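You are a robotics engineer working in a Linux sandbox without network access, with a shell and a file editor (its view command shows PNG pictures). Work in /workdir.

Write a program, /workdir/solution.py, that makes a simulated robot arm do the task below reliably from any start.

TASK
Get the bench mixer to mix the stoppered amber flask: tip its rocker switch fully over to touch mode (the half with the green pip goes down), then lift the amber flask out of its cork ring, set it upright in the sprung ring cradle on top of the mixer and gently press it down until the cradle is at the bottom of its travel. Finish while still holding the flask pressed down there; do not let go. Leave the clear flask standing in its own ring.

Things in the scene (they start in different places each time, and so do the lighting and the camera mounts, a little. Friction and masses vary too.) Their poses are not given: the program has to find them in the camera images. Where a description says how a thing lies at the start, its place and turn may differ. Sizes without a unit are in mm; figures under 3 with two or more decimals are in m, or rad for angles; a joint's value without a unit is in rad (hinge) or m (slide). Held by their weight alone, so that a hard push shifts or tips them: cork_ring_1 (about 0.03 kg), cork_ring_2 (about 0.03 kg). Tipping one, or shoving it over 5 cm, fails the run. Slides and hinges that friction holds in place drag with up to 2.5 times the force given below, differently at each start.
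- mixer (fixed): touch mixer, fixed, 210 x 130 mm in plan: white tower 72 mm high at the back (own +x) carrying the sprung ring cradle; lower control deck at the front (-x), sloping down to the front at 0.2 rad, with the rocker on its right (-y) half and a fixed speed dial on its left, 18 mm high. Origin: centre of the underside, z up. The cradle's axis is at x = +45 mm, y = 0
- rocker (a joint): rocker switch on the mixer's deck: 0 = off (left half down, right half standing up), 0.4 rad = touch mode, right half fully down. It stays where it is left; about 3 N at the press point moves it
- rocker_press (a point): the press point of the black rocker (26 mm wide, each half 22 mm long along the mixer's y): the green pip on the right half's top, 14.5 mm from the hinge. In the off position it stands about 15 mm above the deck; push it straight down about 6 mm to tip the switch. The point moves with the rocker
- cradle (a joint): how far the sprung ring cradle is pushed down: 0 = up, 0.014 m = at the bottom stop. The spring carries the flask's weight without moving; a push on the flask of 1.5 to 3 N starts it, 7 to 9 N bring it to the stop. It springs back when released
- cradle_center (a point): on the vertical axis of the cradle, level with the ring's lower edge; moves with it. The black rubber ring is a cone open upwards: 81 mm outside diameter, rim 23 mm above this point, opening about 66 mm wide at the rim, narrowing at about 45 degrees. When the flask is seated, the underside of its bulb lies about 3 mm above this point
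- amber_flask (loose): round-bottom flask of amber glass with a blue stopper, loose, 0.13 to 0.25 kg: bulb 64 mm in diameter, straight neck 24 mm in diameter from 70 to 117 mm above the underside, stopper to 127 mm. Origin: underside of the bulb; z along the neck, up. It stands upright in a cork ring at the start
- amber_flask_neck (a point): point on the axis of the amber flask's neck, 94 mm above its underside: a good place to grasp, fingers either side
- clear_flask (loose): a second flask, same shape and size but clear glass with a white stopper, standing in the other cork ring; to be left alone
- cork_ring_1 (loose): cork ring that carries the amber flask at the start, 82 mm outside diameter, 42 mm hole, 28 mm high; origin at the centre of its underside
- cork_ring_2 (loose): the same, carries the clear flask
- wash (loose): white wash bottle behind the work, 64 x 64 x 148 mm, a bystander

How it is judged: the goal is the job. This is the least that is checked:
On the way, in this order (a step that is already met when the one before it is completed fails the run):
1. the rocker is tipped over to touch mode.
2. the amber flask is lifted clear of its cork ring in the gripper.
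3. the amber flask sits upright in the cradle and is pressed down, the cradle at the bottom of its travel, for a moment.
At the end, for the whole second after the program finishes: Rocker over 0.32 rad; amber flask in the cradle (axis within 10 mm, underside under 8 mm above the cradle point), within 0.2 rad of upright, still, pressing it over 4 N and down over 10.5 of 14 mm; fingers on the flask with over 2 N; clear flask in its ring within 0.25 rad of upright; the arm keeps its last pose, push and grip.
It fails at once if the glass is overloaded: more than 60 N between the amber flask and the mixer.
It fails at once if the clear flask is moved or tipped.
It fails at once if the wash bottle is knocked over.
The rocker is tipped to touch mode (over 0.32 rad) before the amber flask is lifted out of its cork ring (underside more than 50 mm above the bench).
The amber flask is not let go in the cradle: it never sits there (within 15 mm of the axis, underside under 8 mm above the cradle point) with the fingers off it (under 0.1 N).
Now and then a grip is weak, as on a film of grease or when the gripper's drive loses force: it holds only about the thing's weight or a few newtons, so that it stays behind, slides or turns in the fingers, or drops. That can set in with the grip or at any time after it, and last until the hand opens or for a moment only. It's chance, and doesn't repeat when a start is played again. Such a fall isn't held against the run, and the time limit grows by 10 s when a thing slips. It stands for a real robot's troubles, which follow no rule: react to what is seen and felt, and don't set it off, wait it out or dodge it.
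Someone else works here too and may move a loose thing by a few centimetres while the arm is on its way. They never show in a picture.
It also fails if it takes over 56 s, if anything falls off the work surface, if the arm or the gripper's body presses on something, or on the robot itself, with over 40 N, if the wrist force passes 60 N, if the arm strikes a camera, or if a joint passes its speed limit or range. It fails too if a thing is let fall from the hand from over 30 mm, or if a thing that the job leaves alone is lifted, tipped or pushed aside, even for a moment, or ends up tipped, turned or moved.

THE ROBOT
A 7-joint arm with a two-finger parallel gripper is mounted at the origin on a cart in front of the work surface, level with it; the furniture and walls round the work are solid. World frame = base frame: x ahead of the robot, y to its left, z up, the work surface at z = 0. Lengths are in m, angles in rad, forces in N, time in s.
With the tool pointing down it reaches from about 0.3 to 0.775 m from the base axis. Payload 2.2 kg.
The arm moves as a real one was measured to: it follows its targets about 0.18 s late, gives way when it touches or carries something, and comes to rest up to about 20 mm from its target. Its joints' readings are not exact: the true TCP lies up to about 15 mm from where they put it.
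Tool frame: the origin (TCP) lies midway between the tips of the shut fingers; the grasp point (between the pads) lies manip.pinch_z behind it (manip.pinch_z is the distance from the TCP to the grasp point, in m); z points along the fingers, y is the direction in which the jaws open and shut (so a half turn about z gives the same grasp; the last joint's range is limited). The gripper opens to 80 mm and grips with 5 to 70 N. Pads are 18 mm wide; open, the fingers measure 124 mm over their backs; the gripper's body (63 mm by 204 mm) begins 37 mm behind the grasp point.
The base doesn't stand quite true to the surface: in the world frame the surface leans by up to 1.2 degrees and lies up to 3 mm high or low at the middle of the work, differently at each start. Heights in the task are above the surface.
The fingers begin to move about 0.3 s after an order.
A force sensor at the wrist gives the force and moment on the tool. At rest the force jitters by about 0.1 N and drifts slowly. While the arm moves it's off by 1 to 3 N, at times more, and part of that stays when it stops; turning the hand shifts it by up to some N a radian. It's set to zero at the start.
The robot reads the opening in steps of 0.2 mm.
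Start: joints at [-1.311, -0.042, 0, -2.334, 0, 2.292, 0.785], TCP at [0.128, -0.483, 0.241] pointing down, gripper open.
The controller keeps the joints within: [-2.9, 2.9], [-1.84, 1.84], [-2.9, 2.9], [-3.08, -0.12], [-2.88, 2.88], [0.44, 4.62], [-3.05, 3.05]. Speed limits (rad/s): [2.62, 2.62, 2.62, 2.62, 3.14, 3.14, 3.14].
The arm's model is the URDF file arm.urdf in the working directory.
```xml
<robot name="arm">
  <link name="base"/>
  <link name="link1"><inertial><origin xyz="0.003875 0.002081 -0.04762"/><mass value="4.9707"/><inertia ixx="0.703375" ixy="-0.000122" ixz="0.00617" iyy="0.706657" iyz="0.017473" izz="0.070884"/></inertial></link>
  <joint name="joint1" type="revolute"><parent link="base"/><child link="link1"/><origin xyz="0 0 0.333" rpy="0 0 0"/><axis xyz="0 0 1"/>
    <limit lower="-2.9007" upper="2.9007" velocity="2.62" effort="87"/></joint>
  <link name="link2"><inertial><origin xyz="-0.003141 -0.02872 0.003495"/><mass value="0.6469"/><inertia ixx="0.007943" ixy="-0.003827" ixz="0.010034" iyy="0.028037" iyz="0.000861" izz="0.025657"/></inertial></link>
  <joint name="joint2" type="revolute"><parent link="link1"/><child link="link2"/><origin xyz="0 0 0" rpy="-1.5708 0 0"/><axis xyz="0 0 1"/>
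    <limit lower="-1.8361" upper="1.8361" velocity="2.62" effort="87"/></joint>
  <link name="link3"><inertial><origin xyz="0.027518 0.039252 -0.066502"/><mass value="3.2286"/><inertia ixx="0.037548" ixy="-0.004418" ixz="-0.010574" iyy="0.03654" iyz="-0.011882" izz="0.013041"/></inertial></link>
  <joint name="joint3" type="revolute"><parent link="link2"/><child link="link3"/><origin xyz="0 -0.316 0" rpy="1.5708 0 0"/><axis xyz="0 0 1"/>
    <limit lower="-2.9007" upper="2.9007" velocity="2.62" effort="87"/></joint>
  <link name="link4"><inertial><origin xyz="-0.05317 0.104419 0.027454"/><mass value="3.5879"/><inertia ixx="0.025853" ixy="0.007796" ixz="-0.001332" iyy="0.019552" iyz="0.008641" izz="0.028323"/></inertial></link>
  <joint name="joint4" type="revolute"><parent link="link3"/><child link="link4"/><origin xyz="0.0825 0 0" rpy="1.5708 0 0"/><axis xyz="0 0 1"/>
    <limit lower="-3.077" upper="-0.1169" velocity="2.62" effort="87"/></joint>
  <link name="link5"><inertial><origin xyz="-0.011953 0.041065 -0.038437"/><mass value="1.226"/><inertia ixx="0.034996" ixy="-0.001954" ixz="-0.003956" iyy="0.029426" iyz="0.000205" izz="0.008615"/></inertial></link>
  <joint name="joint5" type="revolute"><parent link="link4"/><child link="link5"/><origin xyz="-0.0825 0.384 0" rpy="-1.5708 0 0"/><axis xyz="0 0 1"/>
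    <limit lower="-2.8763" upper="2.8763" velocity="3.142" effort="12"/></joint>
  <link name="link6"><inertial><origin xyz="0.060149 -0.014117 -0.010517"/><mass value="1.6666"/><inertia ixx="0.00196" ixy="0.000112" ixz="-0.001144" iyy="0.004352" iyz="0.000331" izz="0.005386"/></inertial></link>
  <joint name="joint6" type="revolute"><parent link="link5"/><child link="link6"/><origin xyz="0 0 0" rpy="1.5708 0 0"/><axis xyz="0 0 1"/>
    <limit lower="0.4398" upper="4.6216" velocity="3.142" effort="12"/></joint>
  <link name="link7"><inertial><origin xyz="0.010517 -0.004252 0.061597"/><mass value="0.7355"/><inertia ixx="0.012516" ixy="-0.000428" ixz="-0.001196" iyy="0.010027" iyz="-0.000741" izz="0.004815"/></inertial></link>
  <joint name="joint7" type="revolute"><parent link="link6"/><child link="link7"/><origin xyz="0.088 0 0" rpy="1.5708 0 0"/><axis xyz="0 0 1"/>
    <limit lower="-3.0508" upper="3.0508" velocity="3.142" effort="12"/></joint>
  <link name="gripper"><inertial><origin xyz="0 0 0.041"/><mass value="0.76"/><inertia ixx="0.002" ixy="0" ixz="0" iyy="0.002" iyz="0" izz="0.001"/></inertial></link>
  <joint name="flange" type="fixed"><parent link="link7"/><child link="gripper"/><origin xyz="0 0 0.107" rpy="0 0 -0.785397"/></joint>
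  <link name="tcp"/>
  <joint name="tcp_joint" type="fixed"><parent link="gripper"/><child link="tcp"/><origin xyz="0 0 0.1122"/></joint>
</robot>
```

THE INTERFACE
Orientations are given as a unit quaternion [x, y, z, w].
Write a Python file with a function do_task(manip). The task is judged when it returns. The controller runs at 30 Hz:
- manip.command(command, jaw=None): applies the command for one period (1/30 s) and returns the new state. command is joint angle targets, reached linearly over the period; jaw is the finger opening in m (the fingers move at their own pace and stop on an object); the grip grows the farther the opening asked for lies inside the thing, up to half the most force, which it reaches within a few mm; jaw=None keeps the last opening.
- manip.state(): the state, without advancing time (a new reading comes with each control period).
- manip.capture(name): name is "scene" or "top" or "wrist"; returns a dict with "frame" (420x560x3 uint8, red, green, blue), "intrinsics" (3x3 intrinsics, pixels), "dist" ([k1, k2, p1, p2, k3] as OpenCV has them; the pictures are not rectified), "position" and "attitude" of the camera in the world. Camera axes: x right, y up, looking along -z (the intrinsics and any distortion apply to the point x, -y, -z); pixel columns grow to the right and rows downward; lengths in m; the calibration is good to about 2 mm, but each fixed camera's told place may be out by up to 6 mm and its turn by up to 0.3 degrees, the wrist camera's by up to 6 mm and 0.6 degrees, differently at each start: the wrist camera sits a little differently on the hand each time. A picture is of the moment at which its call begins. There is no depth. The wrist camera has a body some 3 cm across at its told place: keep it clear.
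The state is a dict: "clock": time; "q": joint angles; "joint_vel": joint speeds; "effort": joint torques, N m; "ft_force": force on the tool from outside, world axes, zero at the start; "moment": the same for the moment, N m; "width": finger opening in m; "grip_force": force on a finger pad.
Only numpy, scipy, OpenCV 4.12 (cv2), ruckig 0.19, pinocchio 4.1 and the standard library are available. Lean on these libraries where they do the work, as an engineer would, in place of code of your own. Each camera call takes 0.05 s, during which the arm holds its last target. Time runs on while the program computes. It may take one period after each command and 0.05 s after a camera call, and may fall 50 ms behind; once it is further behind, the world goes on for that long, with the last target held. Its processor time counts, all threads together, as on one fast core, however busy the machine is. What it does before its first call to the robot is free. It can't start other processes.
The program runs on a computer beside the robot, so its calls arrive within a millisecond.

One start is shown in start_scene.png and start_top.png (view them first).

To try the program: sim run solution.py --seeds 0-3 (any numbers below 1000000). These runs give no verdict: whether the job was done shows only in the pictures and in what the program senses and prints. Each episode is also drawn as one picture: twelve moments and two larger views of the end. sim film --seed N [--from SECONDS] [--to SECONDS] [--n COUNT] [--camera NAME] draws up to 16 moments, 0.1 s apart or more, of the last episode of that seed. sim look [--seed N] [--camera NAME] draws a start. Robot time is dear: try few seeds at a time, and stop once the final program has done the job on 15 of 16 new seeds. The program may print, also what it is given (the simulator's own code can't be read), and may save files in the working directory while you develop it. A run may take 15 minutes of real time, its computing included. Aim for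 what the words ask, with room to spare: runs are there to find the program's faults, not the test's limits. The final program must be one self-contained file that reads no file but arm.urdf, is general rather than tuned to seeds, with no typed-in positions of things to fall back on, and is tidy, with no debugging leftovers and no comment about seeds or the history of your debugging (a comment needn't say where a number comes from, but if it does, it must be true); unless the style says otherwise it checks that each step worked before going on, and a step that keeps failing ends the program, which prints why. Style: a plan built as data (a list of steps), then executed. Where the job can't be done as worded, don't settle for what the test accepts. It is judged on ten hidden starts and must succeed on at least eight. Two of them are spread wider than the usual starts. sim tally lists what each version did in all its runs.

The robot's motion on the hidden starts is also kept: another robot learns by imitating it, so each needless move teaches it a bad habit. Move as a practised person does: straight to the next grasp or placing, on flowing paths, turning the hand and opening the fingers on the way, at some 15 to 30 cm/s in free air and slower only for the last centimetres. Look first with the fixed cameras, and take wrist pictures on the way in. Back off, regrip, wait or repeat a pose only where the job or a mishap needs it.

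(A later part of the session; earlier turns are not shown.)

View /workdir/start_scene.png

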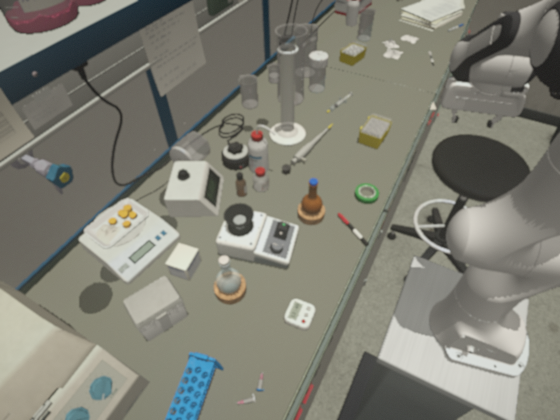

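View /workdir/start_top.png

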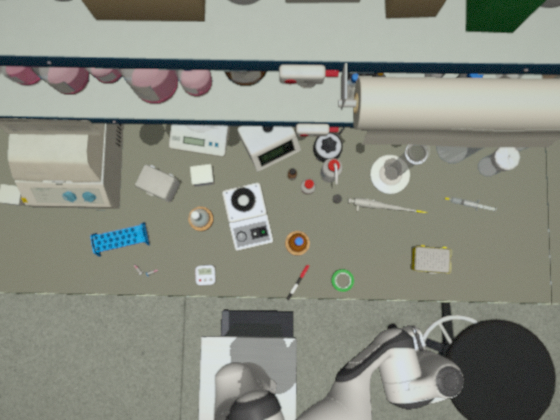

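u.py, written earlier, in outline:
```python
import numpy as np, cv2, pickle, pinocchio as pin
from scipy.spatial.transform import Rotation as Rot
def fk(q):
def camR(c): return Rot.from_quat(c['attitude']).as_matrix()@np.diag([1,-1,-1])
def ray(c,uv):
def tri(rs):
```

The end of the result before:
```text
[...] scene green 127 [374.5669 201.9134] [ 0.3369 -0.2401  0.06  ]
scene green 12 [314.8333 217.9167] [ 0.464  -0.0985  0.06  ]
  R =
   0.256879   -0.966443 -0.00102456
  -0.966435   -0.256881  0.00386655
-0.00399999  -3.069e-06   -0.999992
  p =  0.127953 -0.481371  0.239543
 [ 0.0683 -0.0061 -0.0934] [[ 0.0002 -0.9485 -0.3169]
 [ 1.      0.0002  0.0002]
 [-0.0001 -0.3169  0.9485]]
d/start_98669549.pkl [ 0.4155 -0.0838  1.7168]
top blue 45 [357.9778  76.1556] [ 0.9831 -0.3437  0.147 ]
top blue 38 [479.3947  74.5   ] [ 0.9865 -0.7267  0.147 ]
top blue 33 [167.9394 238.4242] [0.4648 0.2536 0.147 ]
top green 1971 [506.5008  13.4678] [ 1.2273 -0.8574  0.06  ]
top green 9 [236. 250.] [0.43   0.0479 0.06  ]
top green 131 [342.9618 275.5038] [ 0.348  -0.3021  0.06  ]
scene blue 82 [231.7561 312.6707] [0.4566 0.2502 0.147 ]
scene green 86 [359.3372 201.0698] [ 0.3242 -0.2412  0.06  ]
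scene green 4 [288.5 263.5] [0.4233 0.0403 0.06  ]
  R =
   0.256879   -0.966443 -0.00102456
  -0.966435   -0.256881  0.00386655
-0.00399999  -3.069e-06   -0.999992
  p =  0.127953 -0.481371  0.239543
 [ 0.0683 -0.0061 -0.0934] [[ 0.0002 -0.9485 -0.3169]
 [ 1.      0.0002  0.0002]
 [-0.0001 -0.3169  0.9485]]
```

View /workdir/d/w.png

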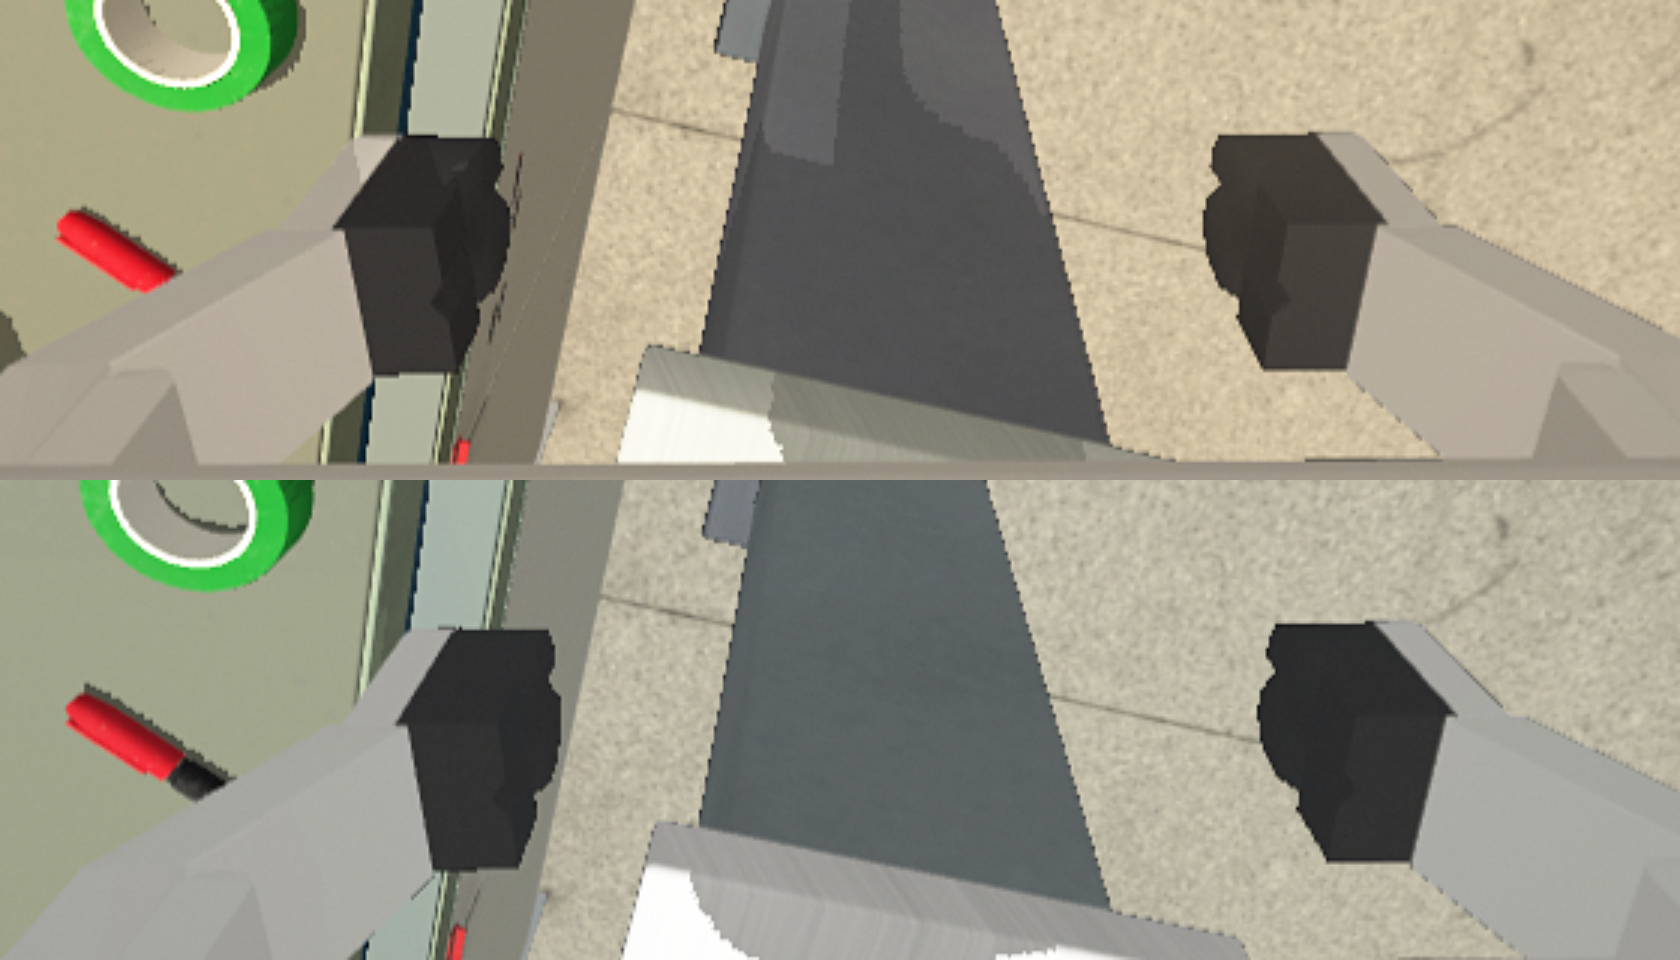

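```bash
cd /workdir; cat > survey.py <<'E'
import numpy as np, cv2, pickle, pinocchio as pin
from scipy.spatial.transform import Rotation as Rot
M=pin.buildModelFromUrdf('arm.urdf');D=M.createData();F=M.getFrameId('tcp')
def Rof(y): return Rot.from_euler('z',y).as_matrix()@np.diag([1.,-1,-1])
def ik(x,q):
    q=q.copy()
    for _ in range(5):
        J=pin.computeFrameJacobian(M,D,q,F,pin.LOCAL_WORLD_ALIGNED);pin.framesForwardKinematics(M,D,q);T=D.oMf[F]
        e=np.r_[x[:3]-T.translation,pin.log3(Rof(x[3])@T.rotation.T)];J[:,2]=0
        q+=np.linalg.pinv(J)@e
    return q
def do_task(m):
    log=[];pics=[]
    def snap(*ns):
        for n in ns:
            s=m.state();pics.append((n,s,m.capture(n)))
    snap('top','scene','wrist')
    q=np.array([-1.311, -0.042, 0, -2.334, 0, 2.292, 0.785]);x=np.array([.128,-.483,.241,-1.311])
    def go(g,T,jaw=None,every=0,wait=20):
        nonlocal q,x
        n=int(T*30);g=np.array(g)
        for i in range(1,n+wait+1):
            u=min(1,i/n);q=ik(x+(g-x)*u**3*(10-15*u+6*u*u),q);s=m.command(q,jaw);log.append((q,s))
            if every and i%every==0: snap('wrist')
        x=g;snap('wrist')
    go([.44,-.09,.24,0],2.5,every=15)
    go([.44,-.09,.24,-1.2],1.5,.05)
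    go([.44,-.09,.24,1.2],2.2,.024)
    go([.46,-.095,.15,0],1.8,0.0)
    snap('top','scene')
    go([.46,-.095,.11,0],1.5)
    go([.48,-.095,.11,0],1.5)
    go([.46,-.08,.11,0],1.5)
    go([.46,-.095,.22,0],1,.08,wait=0)
    go([.48,-.307,.22,0],1.5)
    go([.48,-.307,.18,0],1.)
    pickle.dump((log,pics),open('d/survey.pkl','wb'))
E
sim run survey.py --seeds 1; python3 -c "
from u import *
log,pics=pickle.load(open('d/survey.pkl','rb'))
W=[p[2]['frame'][...,::-1] for p in pics if p[0]=='wrist'];print(len(W))
W=W[2:5]+W[7:]
cv2.imwrite('d/w.png',np.vstack([np.hstack(W[i:i+3]) for i in (1,4,7,10)]))
t=np.array([s['clock'] for q,s in log]);qc=np.array([q for q,s in log]);q=np.array([s['q'] for _,s in log])
P=np.array([fk(a).translation for a in q]);Pc=np.array([fk(a).translation for a in qc])
tau=np.array([s['effort']-pin.computeGeneralizedGravity(M,D,s['q']) for _,s in log])
plot('d/p.png',t,[('P',P),('err mm',(Pc-P).clip(-.03,.03)*1e3),('qerr',(qc-q).clip(-.06,.06)),('qd',np.clip([s['joint_vel'] for _,s in log],-.3,.3)),('tau',tau),('F',[s['ft_force'] for _,s in log])])
for n,s,c in pics:
    if n=='wrist': print(s['clock'],fk(s['q']).actInv(c['position']))
"
```

View /workdir/d/w.png

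View /workdir/d/p.png

```text
seed 1: ran (24.35 s)
  peaks (forces smoothed over 0.04 s; joint_speed as a share of its limit): {'wrist_N': 1.95, 'joint_speed': 0.64}
seed 1 drawn, picture: /workdir/pics/film_3_1.png
1 run
17
0.1 [ 0.0683 -0.0061 -0.0934]
0.65 [ 0.0683 -0.0061 -0.0934]
1.2 [ 0.0683 -0.0061 -0.0934]
1.75 [ 0.0683 -0.0061 -0.0934]
2.3 [ 0.0683 -0.0061 -0.0934]
2.85 [ 0.0683 -0.0061 -0.0934]
3.4 [ 0.0683 -0.0061 -0.0934]
3.6167 [ 0.0683 -0.0061 -0.0934]
5.8333 [ 0.0683 -0.0061 -0.0934]
8.75 [ 0.0683 -0.0061 -0.0934]
11.2667 [ 0.0683 -0.0061 -0.0934]
13.5833 [ 0.0683 -0.0061 -0.0934]
15.8 [ 0.0683 -0.0061 -0.0934]
18.0167 [ 0.0683 -0.0061 -0.0934]
19.0667 [ 0.0683 -0.0061 -0.0934]
21.2833 [ 0.0683 -0.0061 -0.0934]
23.0 [ 0.0683 -0.0061 -0.0934]
```

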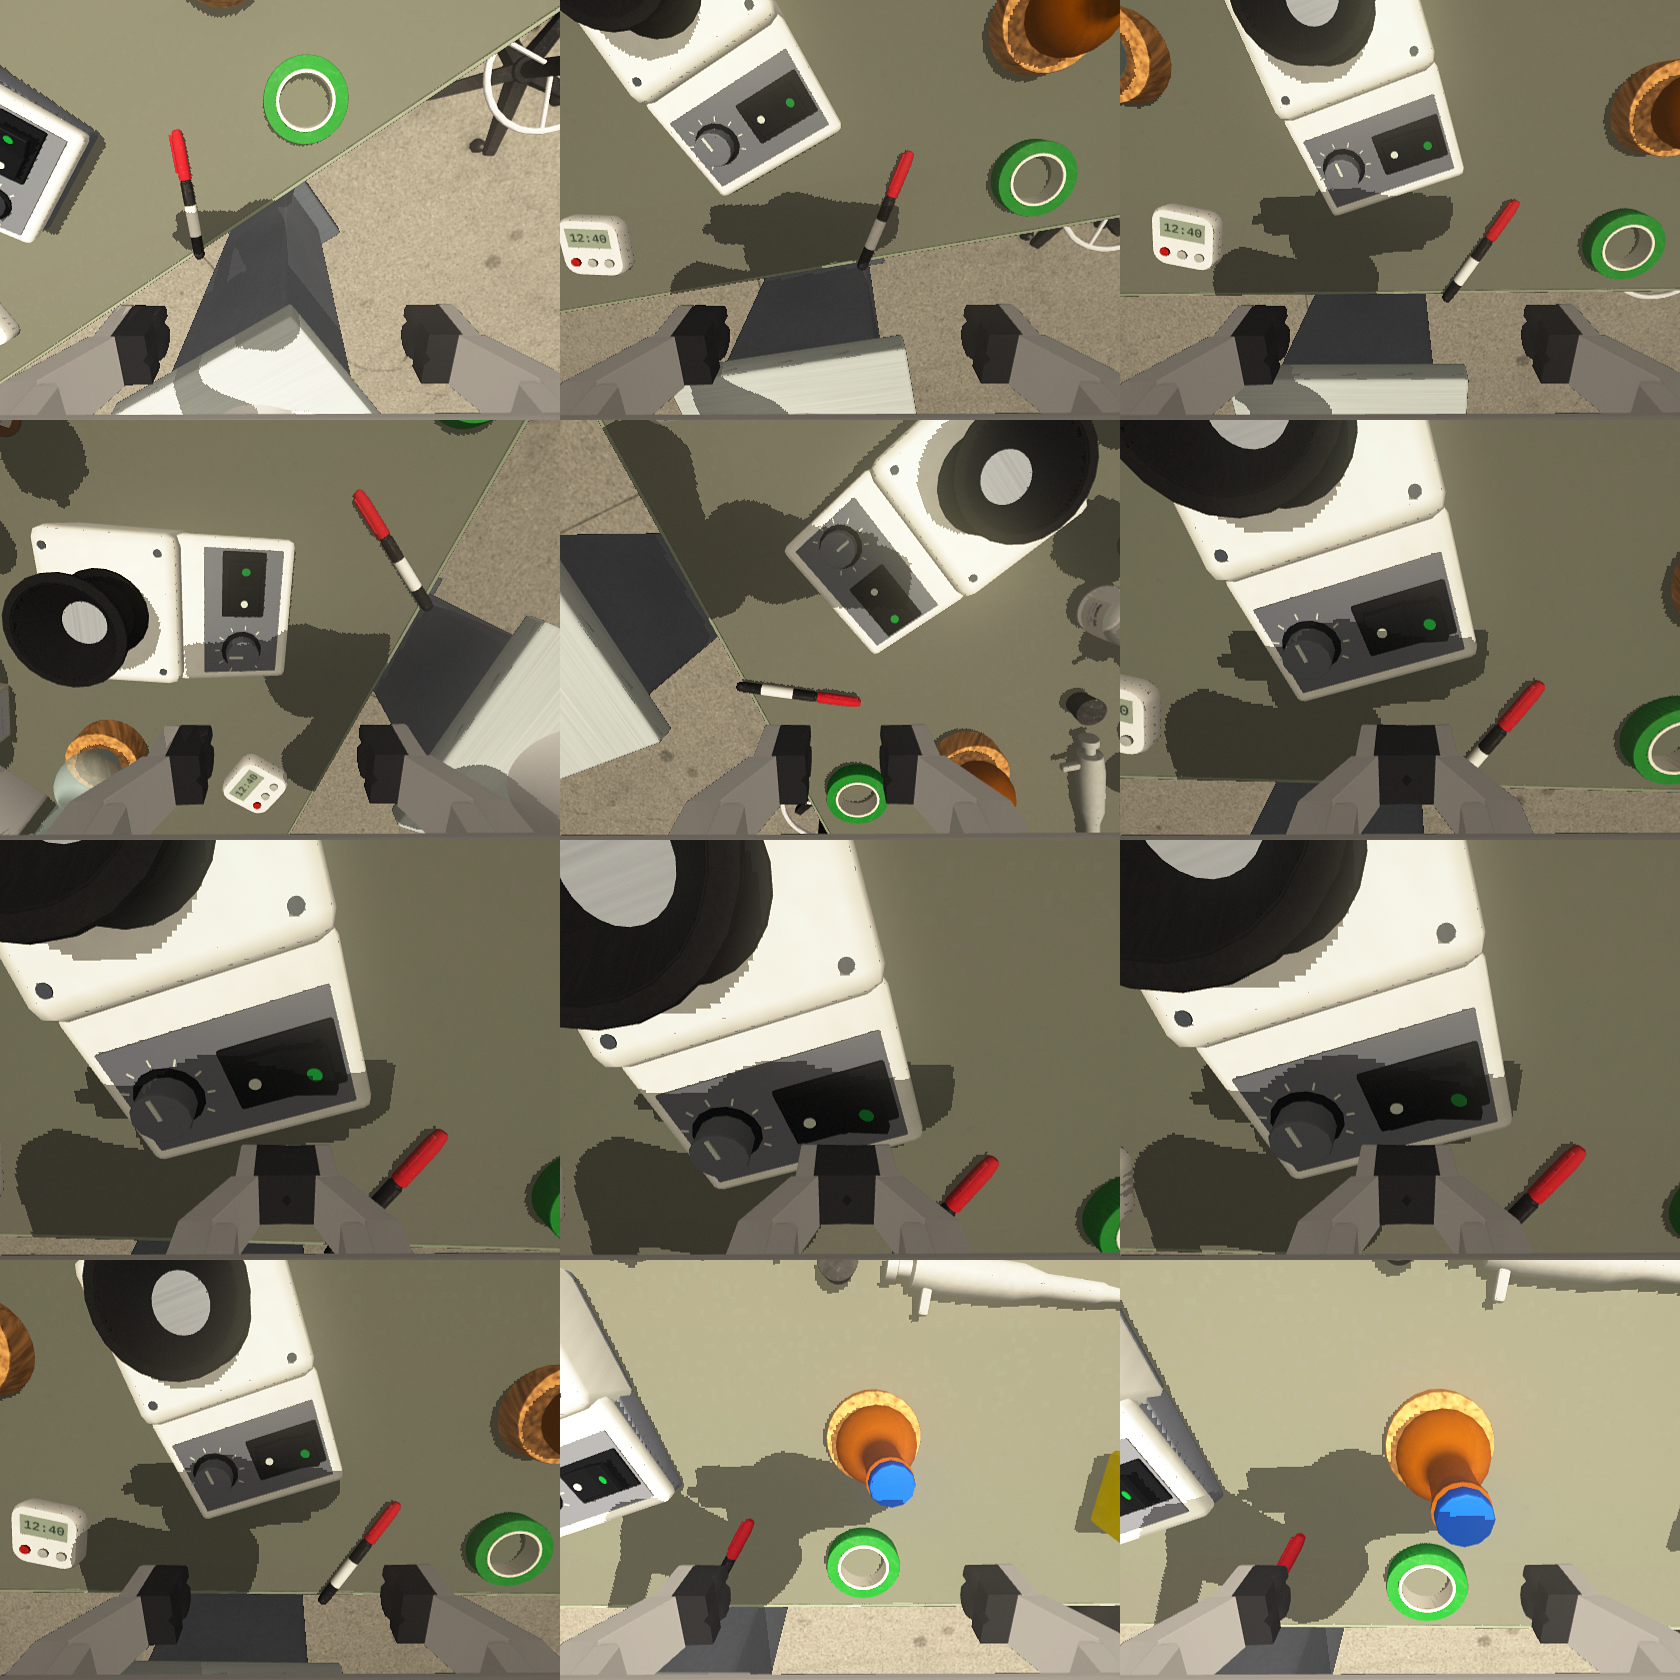

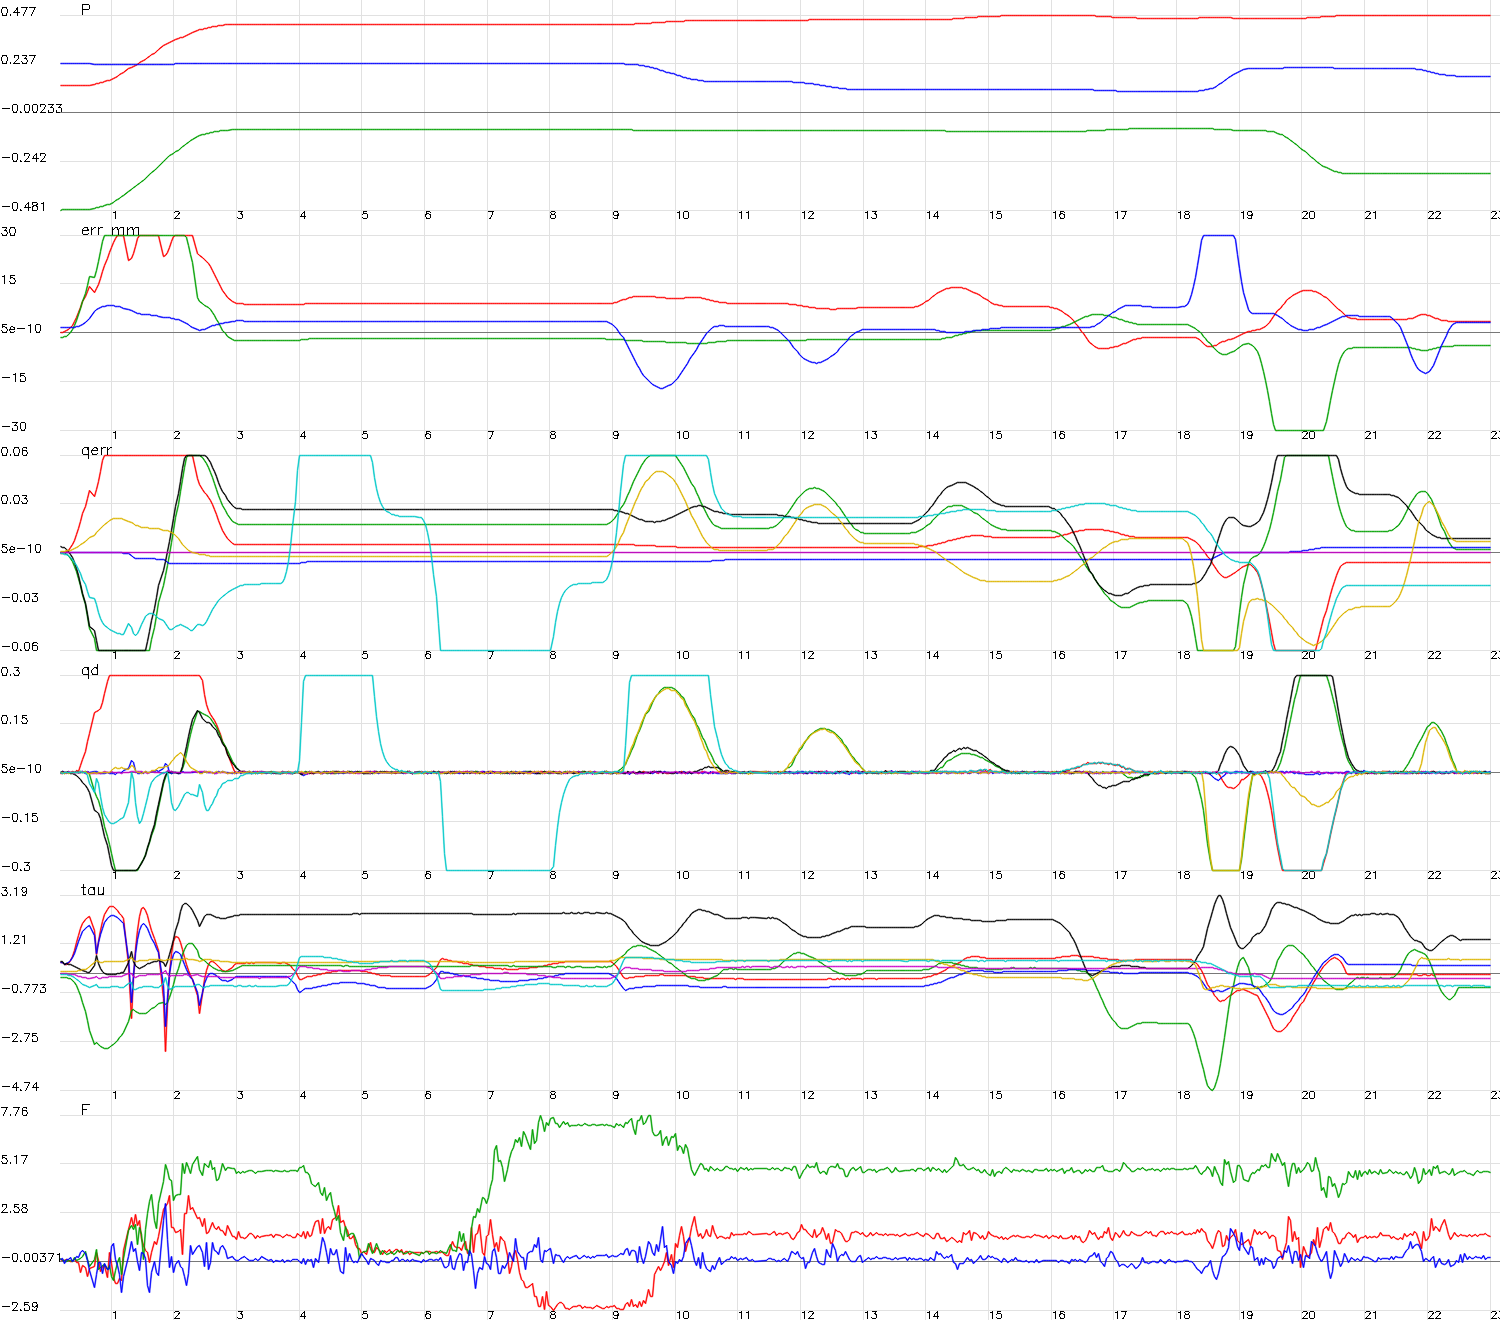

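```bash
cd /workdir; cat > fit.py <<'E'
from u import *
from scipy.optimize import least_squares
log,pics=pickle.load(open('d/survey.pkl','rb'))
A=[];b=[]
for i,(qc,s) in enumerate(log):
    if s['clock']<2.6: continue
    q=s['q'];J=pin.computeFrameJacobian(M,D,q,F,pin.LOCAL_WORLD_ALIGNED).copy()
    T=fk(q);Jf=J.copy();Jf[:3]+=np.cross(J[3:].T,-.1122*T.rotation[:,2]).T
    e=qc-q;v=s['joint_vel'];J=Jf
    A.append(np.c_[np.diag(e),-np.diag(v),np.eye(7),J[:3].T@J[:3]@e,J[3:].T@J[3:]@e,-J[:3].T@J[:3]@v,-J[3:].T@J[3:]@v]);b.append(s['effort']-pin.computeGeneralizedGravity(M,D,q))
A=np.vstack(A);b=np.hstack(b);x=np.linalg.lstsq(A,b,rcond=None)[0];print(x[:7],x[7:14],x[14:21],x[21:],(A@x-b).reshape(-1,7).std(0),sep='\n')
W=[(s,c) for n,s,c in pics if n=='wrist'];W=(W[2:5]+W[7:])[1:]
seeds={ 'green':{1:(790,103),2:(1427,146),3:(246,572),4:(894,619),5:(1429,624),6:(314,1074),7:(866,1115),8:(1459,1100),9:(305,1454),10:(602,1480)},
'white':{1:(761,119),2:(1394,155),3:(244,604),4:(874,592),5:(1382,633),6:(255,1084),7:(809,1123),8:(1396,1108),9:(269,1461)},
'disc':{3:(84,622),4:(1006,476),9:(180,1302)},
'sR':{2:(1414,50),3:(157,553),4:(973,578),5:(1414,491),6:(296,906),7:(846,965),8:(1446,933),9:(291,1357)},
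'sL':{1:(637,81),2:(1285,100),3:(163,672),4:(894,470),5:(1220,556),6:(44,991),7:(608,1041),8:(1183,1018),9:(152,1405)}}
obs=[]
for k,(nm,d) in enumerate(seeds.items()):
    for i,(u,v) in d.items():
        u%=560;v%=420;f=W[i][1]['frame'].copy();m=np.zeros((422,562),np.uint8)
        if nm=='green': f=cv2.inRange(cv2.cvtColor(f,cv2.COLOR_RGB2HSV),(50,100,40),(85,255,255))
        cv2.floodFill(f,m,(u,v),0,(35,)*3,(35,)*3,cv2.FLOODFILL_FIXED_RANGE|cv2.FLOODFILL_MASK_ONLY|4)
        yy,xx=np.nonzero(m[1:-1,1:-1]);obs.append((k,i,np.array([xx.mean(),yy.mean()]),len(xx)))
P0=np.array([tri([ray(W[i][1],uv) for kk,i,uv,_ in obs if kk==k])[0] for k in range(5)]);print(P0)
T=fk(W[0][0]['q']);pc=T.actInv(W[0][1]['position']);Rc=T.rotation.T@camR(W[0][1]);K=W[0][1]['intrinsics']
def res(x,pr=False):
    r=[]
    for k,i,uv,a in obs:
        T=fk(W[i][0]['q']+x[6:13]);p=(Rc@pin.exp3(x[3:6])).T@(T.actInv(x[13+3*k:16+3*k])-pc-x[:3]);r+=list(((K@p)[:2]/p[2]-uv)/.3)
        if pr and k in(0,2):
            n=(T.rotation@Rc).T@[0,0,-1];print(k,i,'diam',2*np.sqrt(a/np.pi*p[2]**3/abs(n@p))/K[0,0])
    return np.r_[r,x[:3]/.004,x[3:6]/.006,x[6:13]/.005]
o=least_squares(res,np.r_[np.zeros(13),P0.ravel()]);x=o.x;sd=np.sqrt(np.diag(np.linalg.inv(o.jac.T@o.jac)))
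print(x[:13],sd[:13],x[13:].reshape(-1,3),o.fun.std(),sep='\n');res(x,1)
Rt=Rc@pin.exp3(x[3:6]);pt=pc+x[:3]
def pad(uv,z):
    d=Rt@np.linalg.solve(K,[*uv,1]);return pt+d*(z-pt[2])/d[2]
for uv,z in (((255,305),0),((319,305),0),((254,335),-.0176),((320,335),-.0176),((258,384),-.0176)): print(pad(uv,z))
cv2.imwrite('d/w.png',np.vstack([cv2.resize(W[i][1]['frame'][290:400,100:480,::-1],None,fx=5,fy=5,interpolation=0) for i in (2,4,5)]))
pickle.dump((Rt,pt),open('d/cam.pkl','wb'))
E
python3 fit.py
```

View /workdir/d/w.png

View /workdir/pics/film_3_1.png

```text
[   30.067     29.4227    74.0642    32.7689 -7704.7965    23.5733     8.3941]
[ 5.2996  6.232  -5.133   8.7477 -5.1298  3.1268  1.3127]
[ 0.1121  0.075   0.173   0.4905 -0.0767  0.1271 -0.0036]
[225.6718   9.0669  27.3008   1.7189]
[0.1577 0.1657 0.1389 0.1655 0.0958 0.1034 0.2138]
[[ 0.4661 -0.1044  0.0714]
 [ 0.4602 -0.0774  0.0722]
 [ 0.5599 -0.0348  0.1146]
 [ 0.5331 -0.0923  0.0887]
 [ 0.5029 -0.0017  0.0876]]
[ 0.0016  0.0052  0.0009  0.0033 -0.0024  0.0012  0.      0.0049  0.0019 -0.0079  0.0147 -0.0112  0.0019]
[0.0006 0.0007 0.003  0.0022 0.0028 0.0038 0.005  0.0034 0.0023 0.0026 0.0023 0.0024 0.004 ]
[[ 0.4599 -0.1034  0.0656]
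 [ 0.4523 -0.0766  0.0608]
 [ 0.5559 -0.0318  0.0986]
 [ 0.5271 -0.0932  0.0727]
 [ 0.497   0.002   0.0736]]
0.6176254072914058
0 1 diam 0.007017987604752243
0 2 diam 0.00701415859164166
0 3 diam 0.007195104788230268
0 4 diam 0.007688529513910093
0 5 diam 0.007045576166429892
0 6 diam 0.006876579682696685
0 7 diam 0.006562653833601592
0 8 diam 0.00669240505119468
0 9 diam 0.0071413299185380166
0 10 diam 0.006550271245355155
2 3 diam 0.031643949302839584
2 4 diam 0.031581659027095914
2 9 diam 0.03186399902560229
[ 0.0053 -0.0095  0.    ]
[0.0053 0.0123 0.    ]
[ 0.0076 -0.0084 -0.0176]
[ 0.0076  0.0105 -0.0176]
[-0.0104 -0.0076 -0.0176]
```

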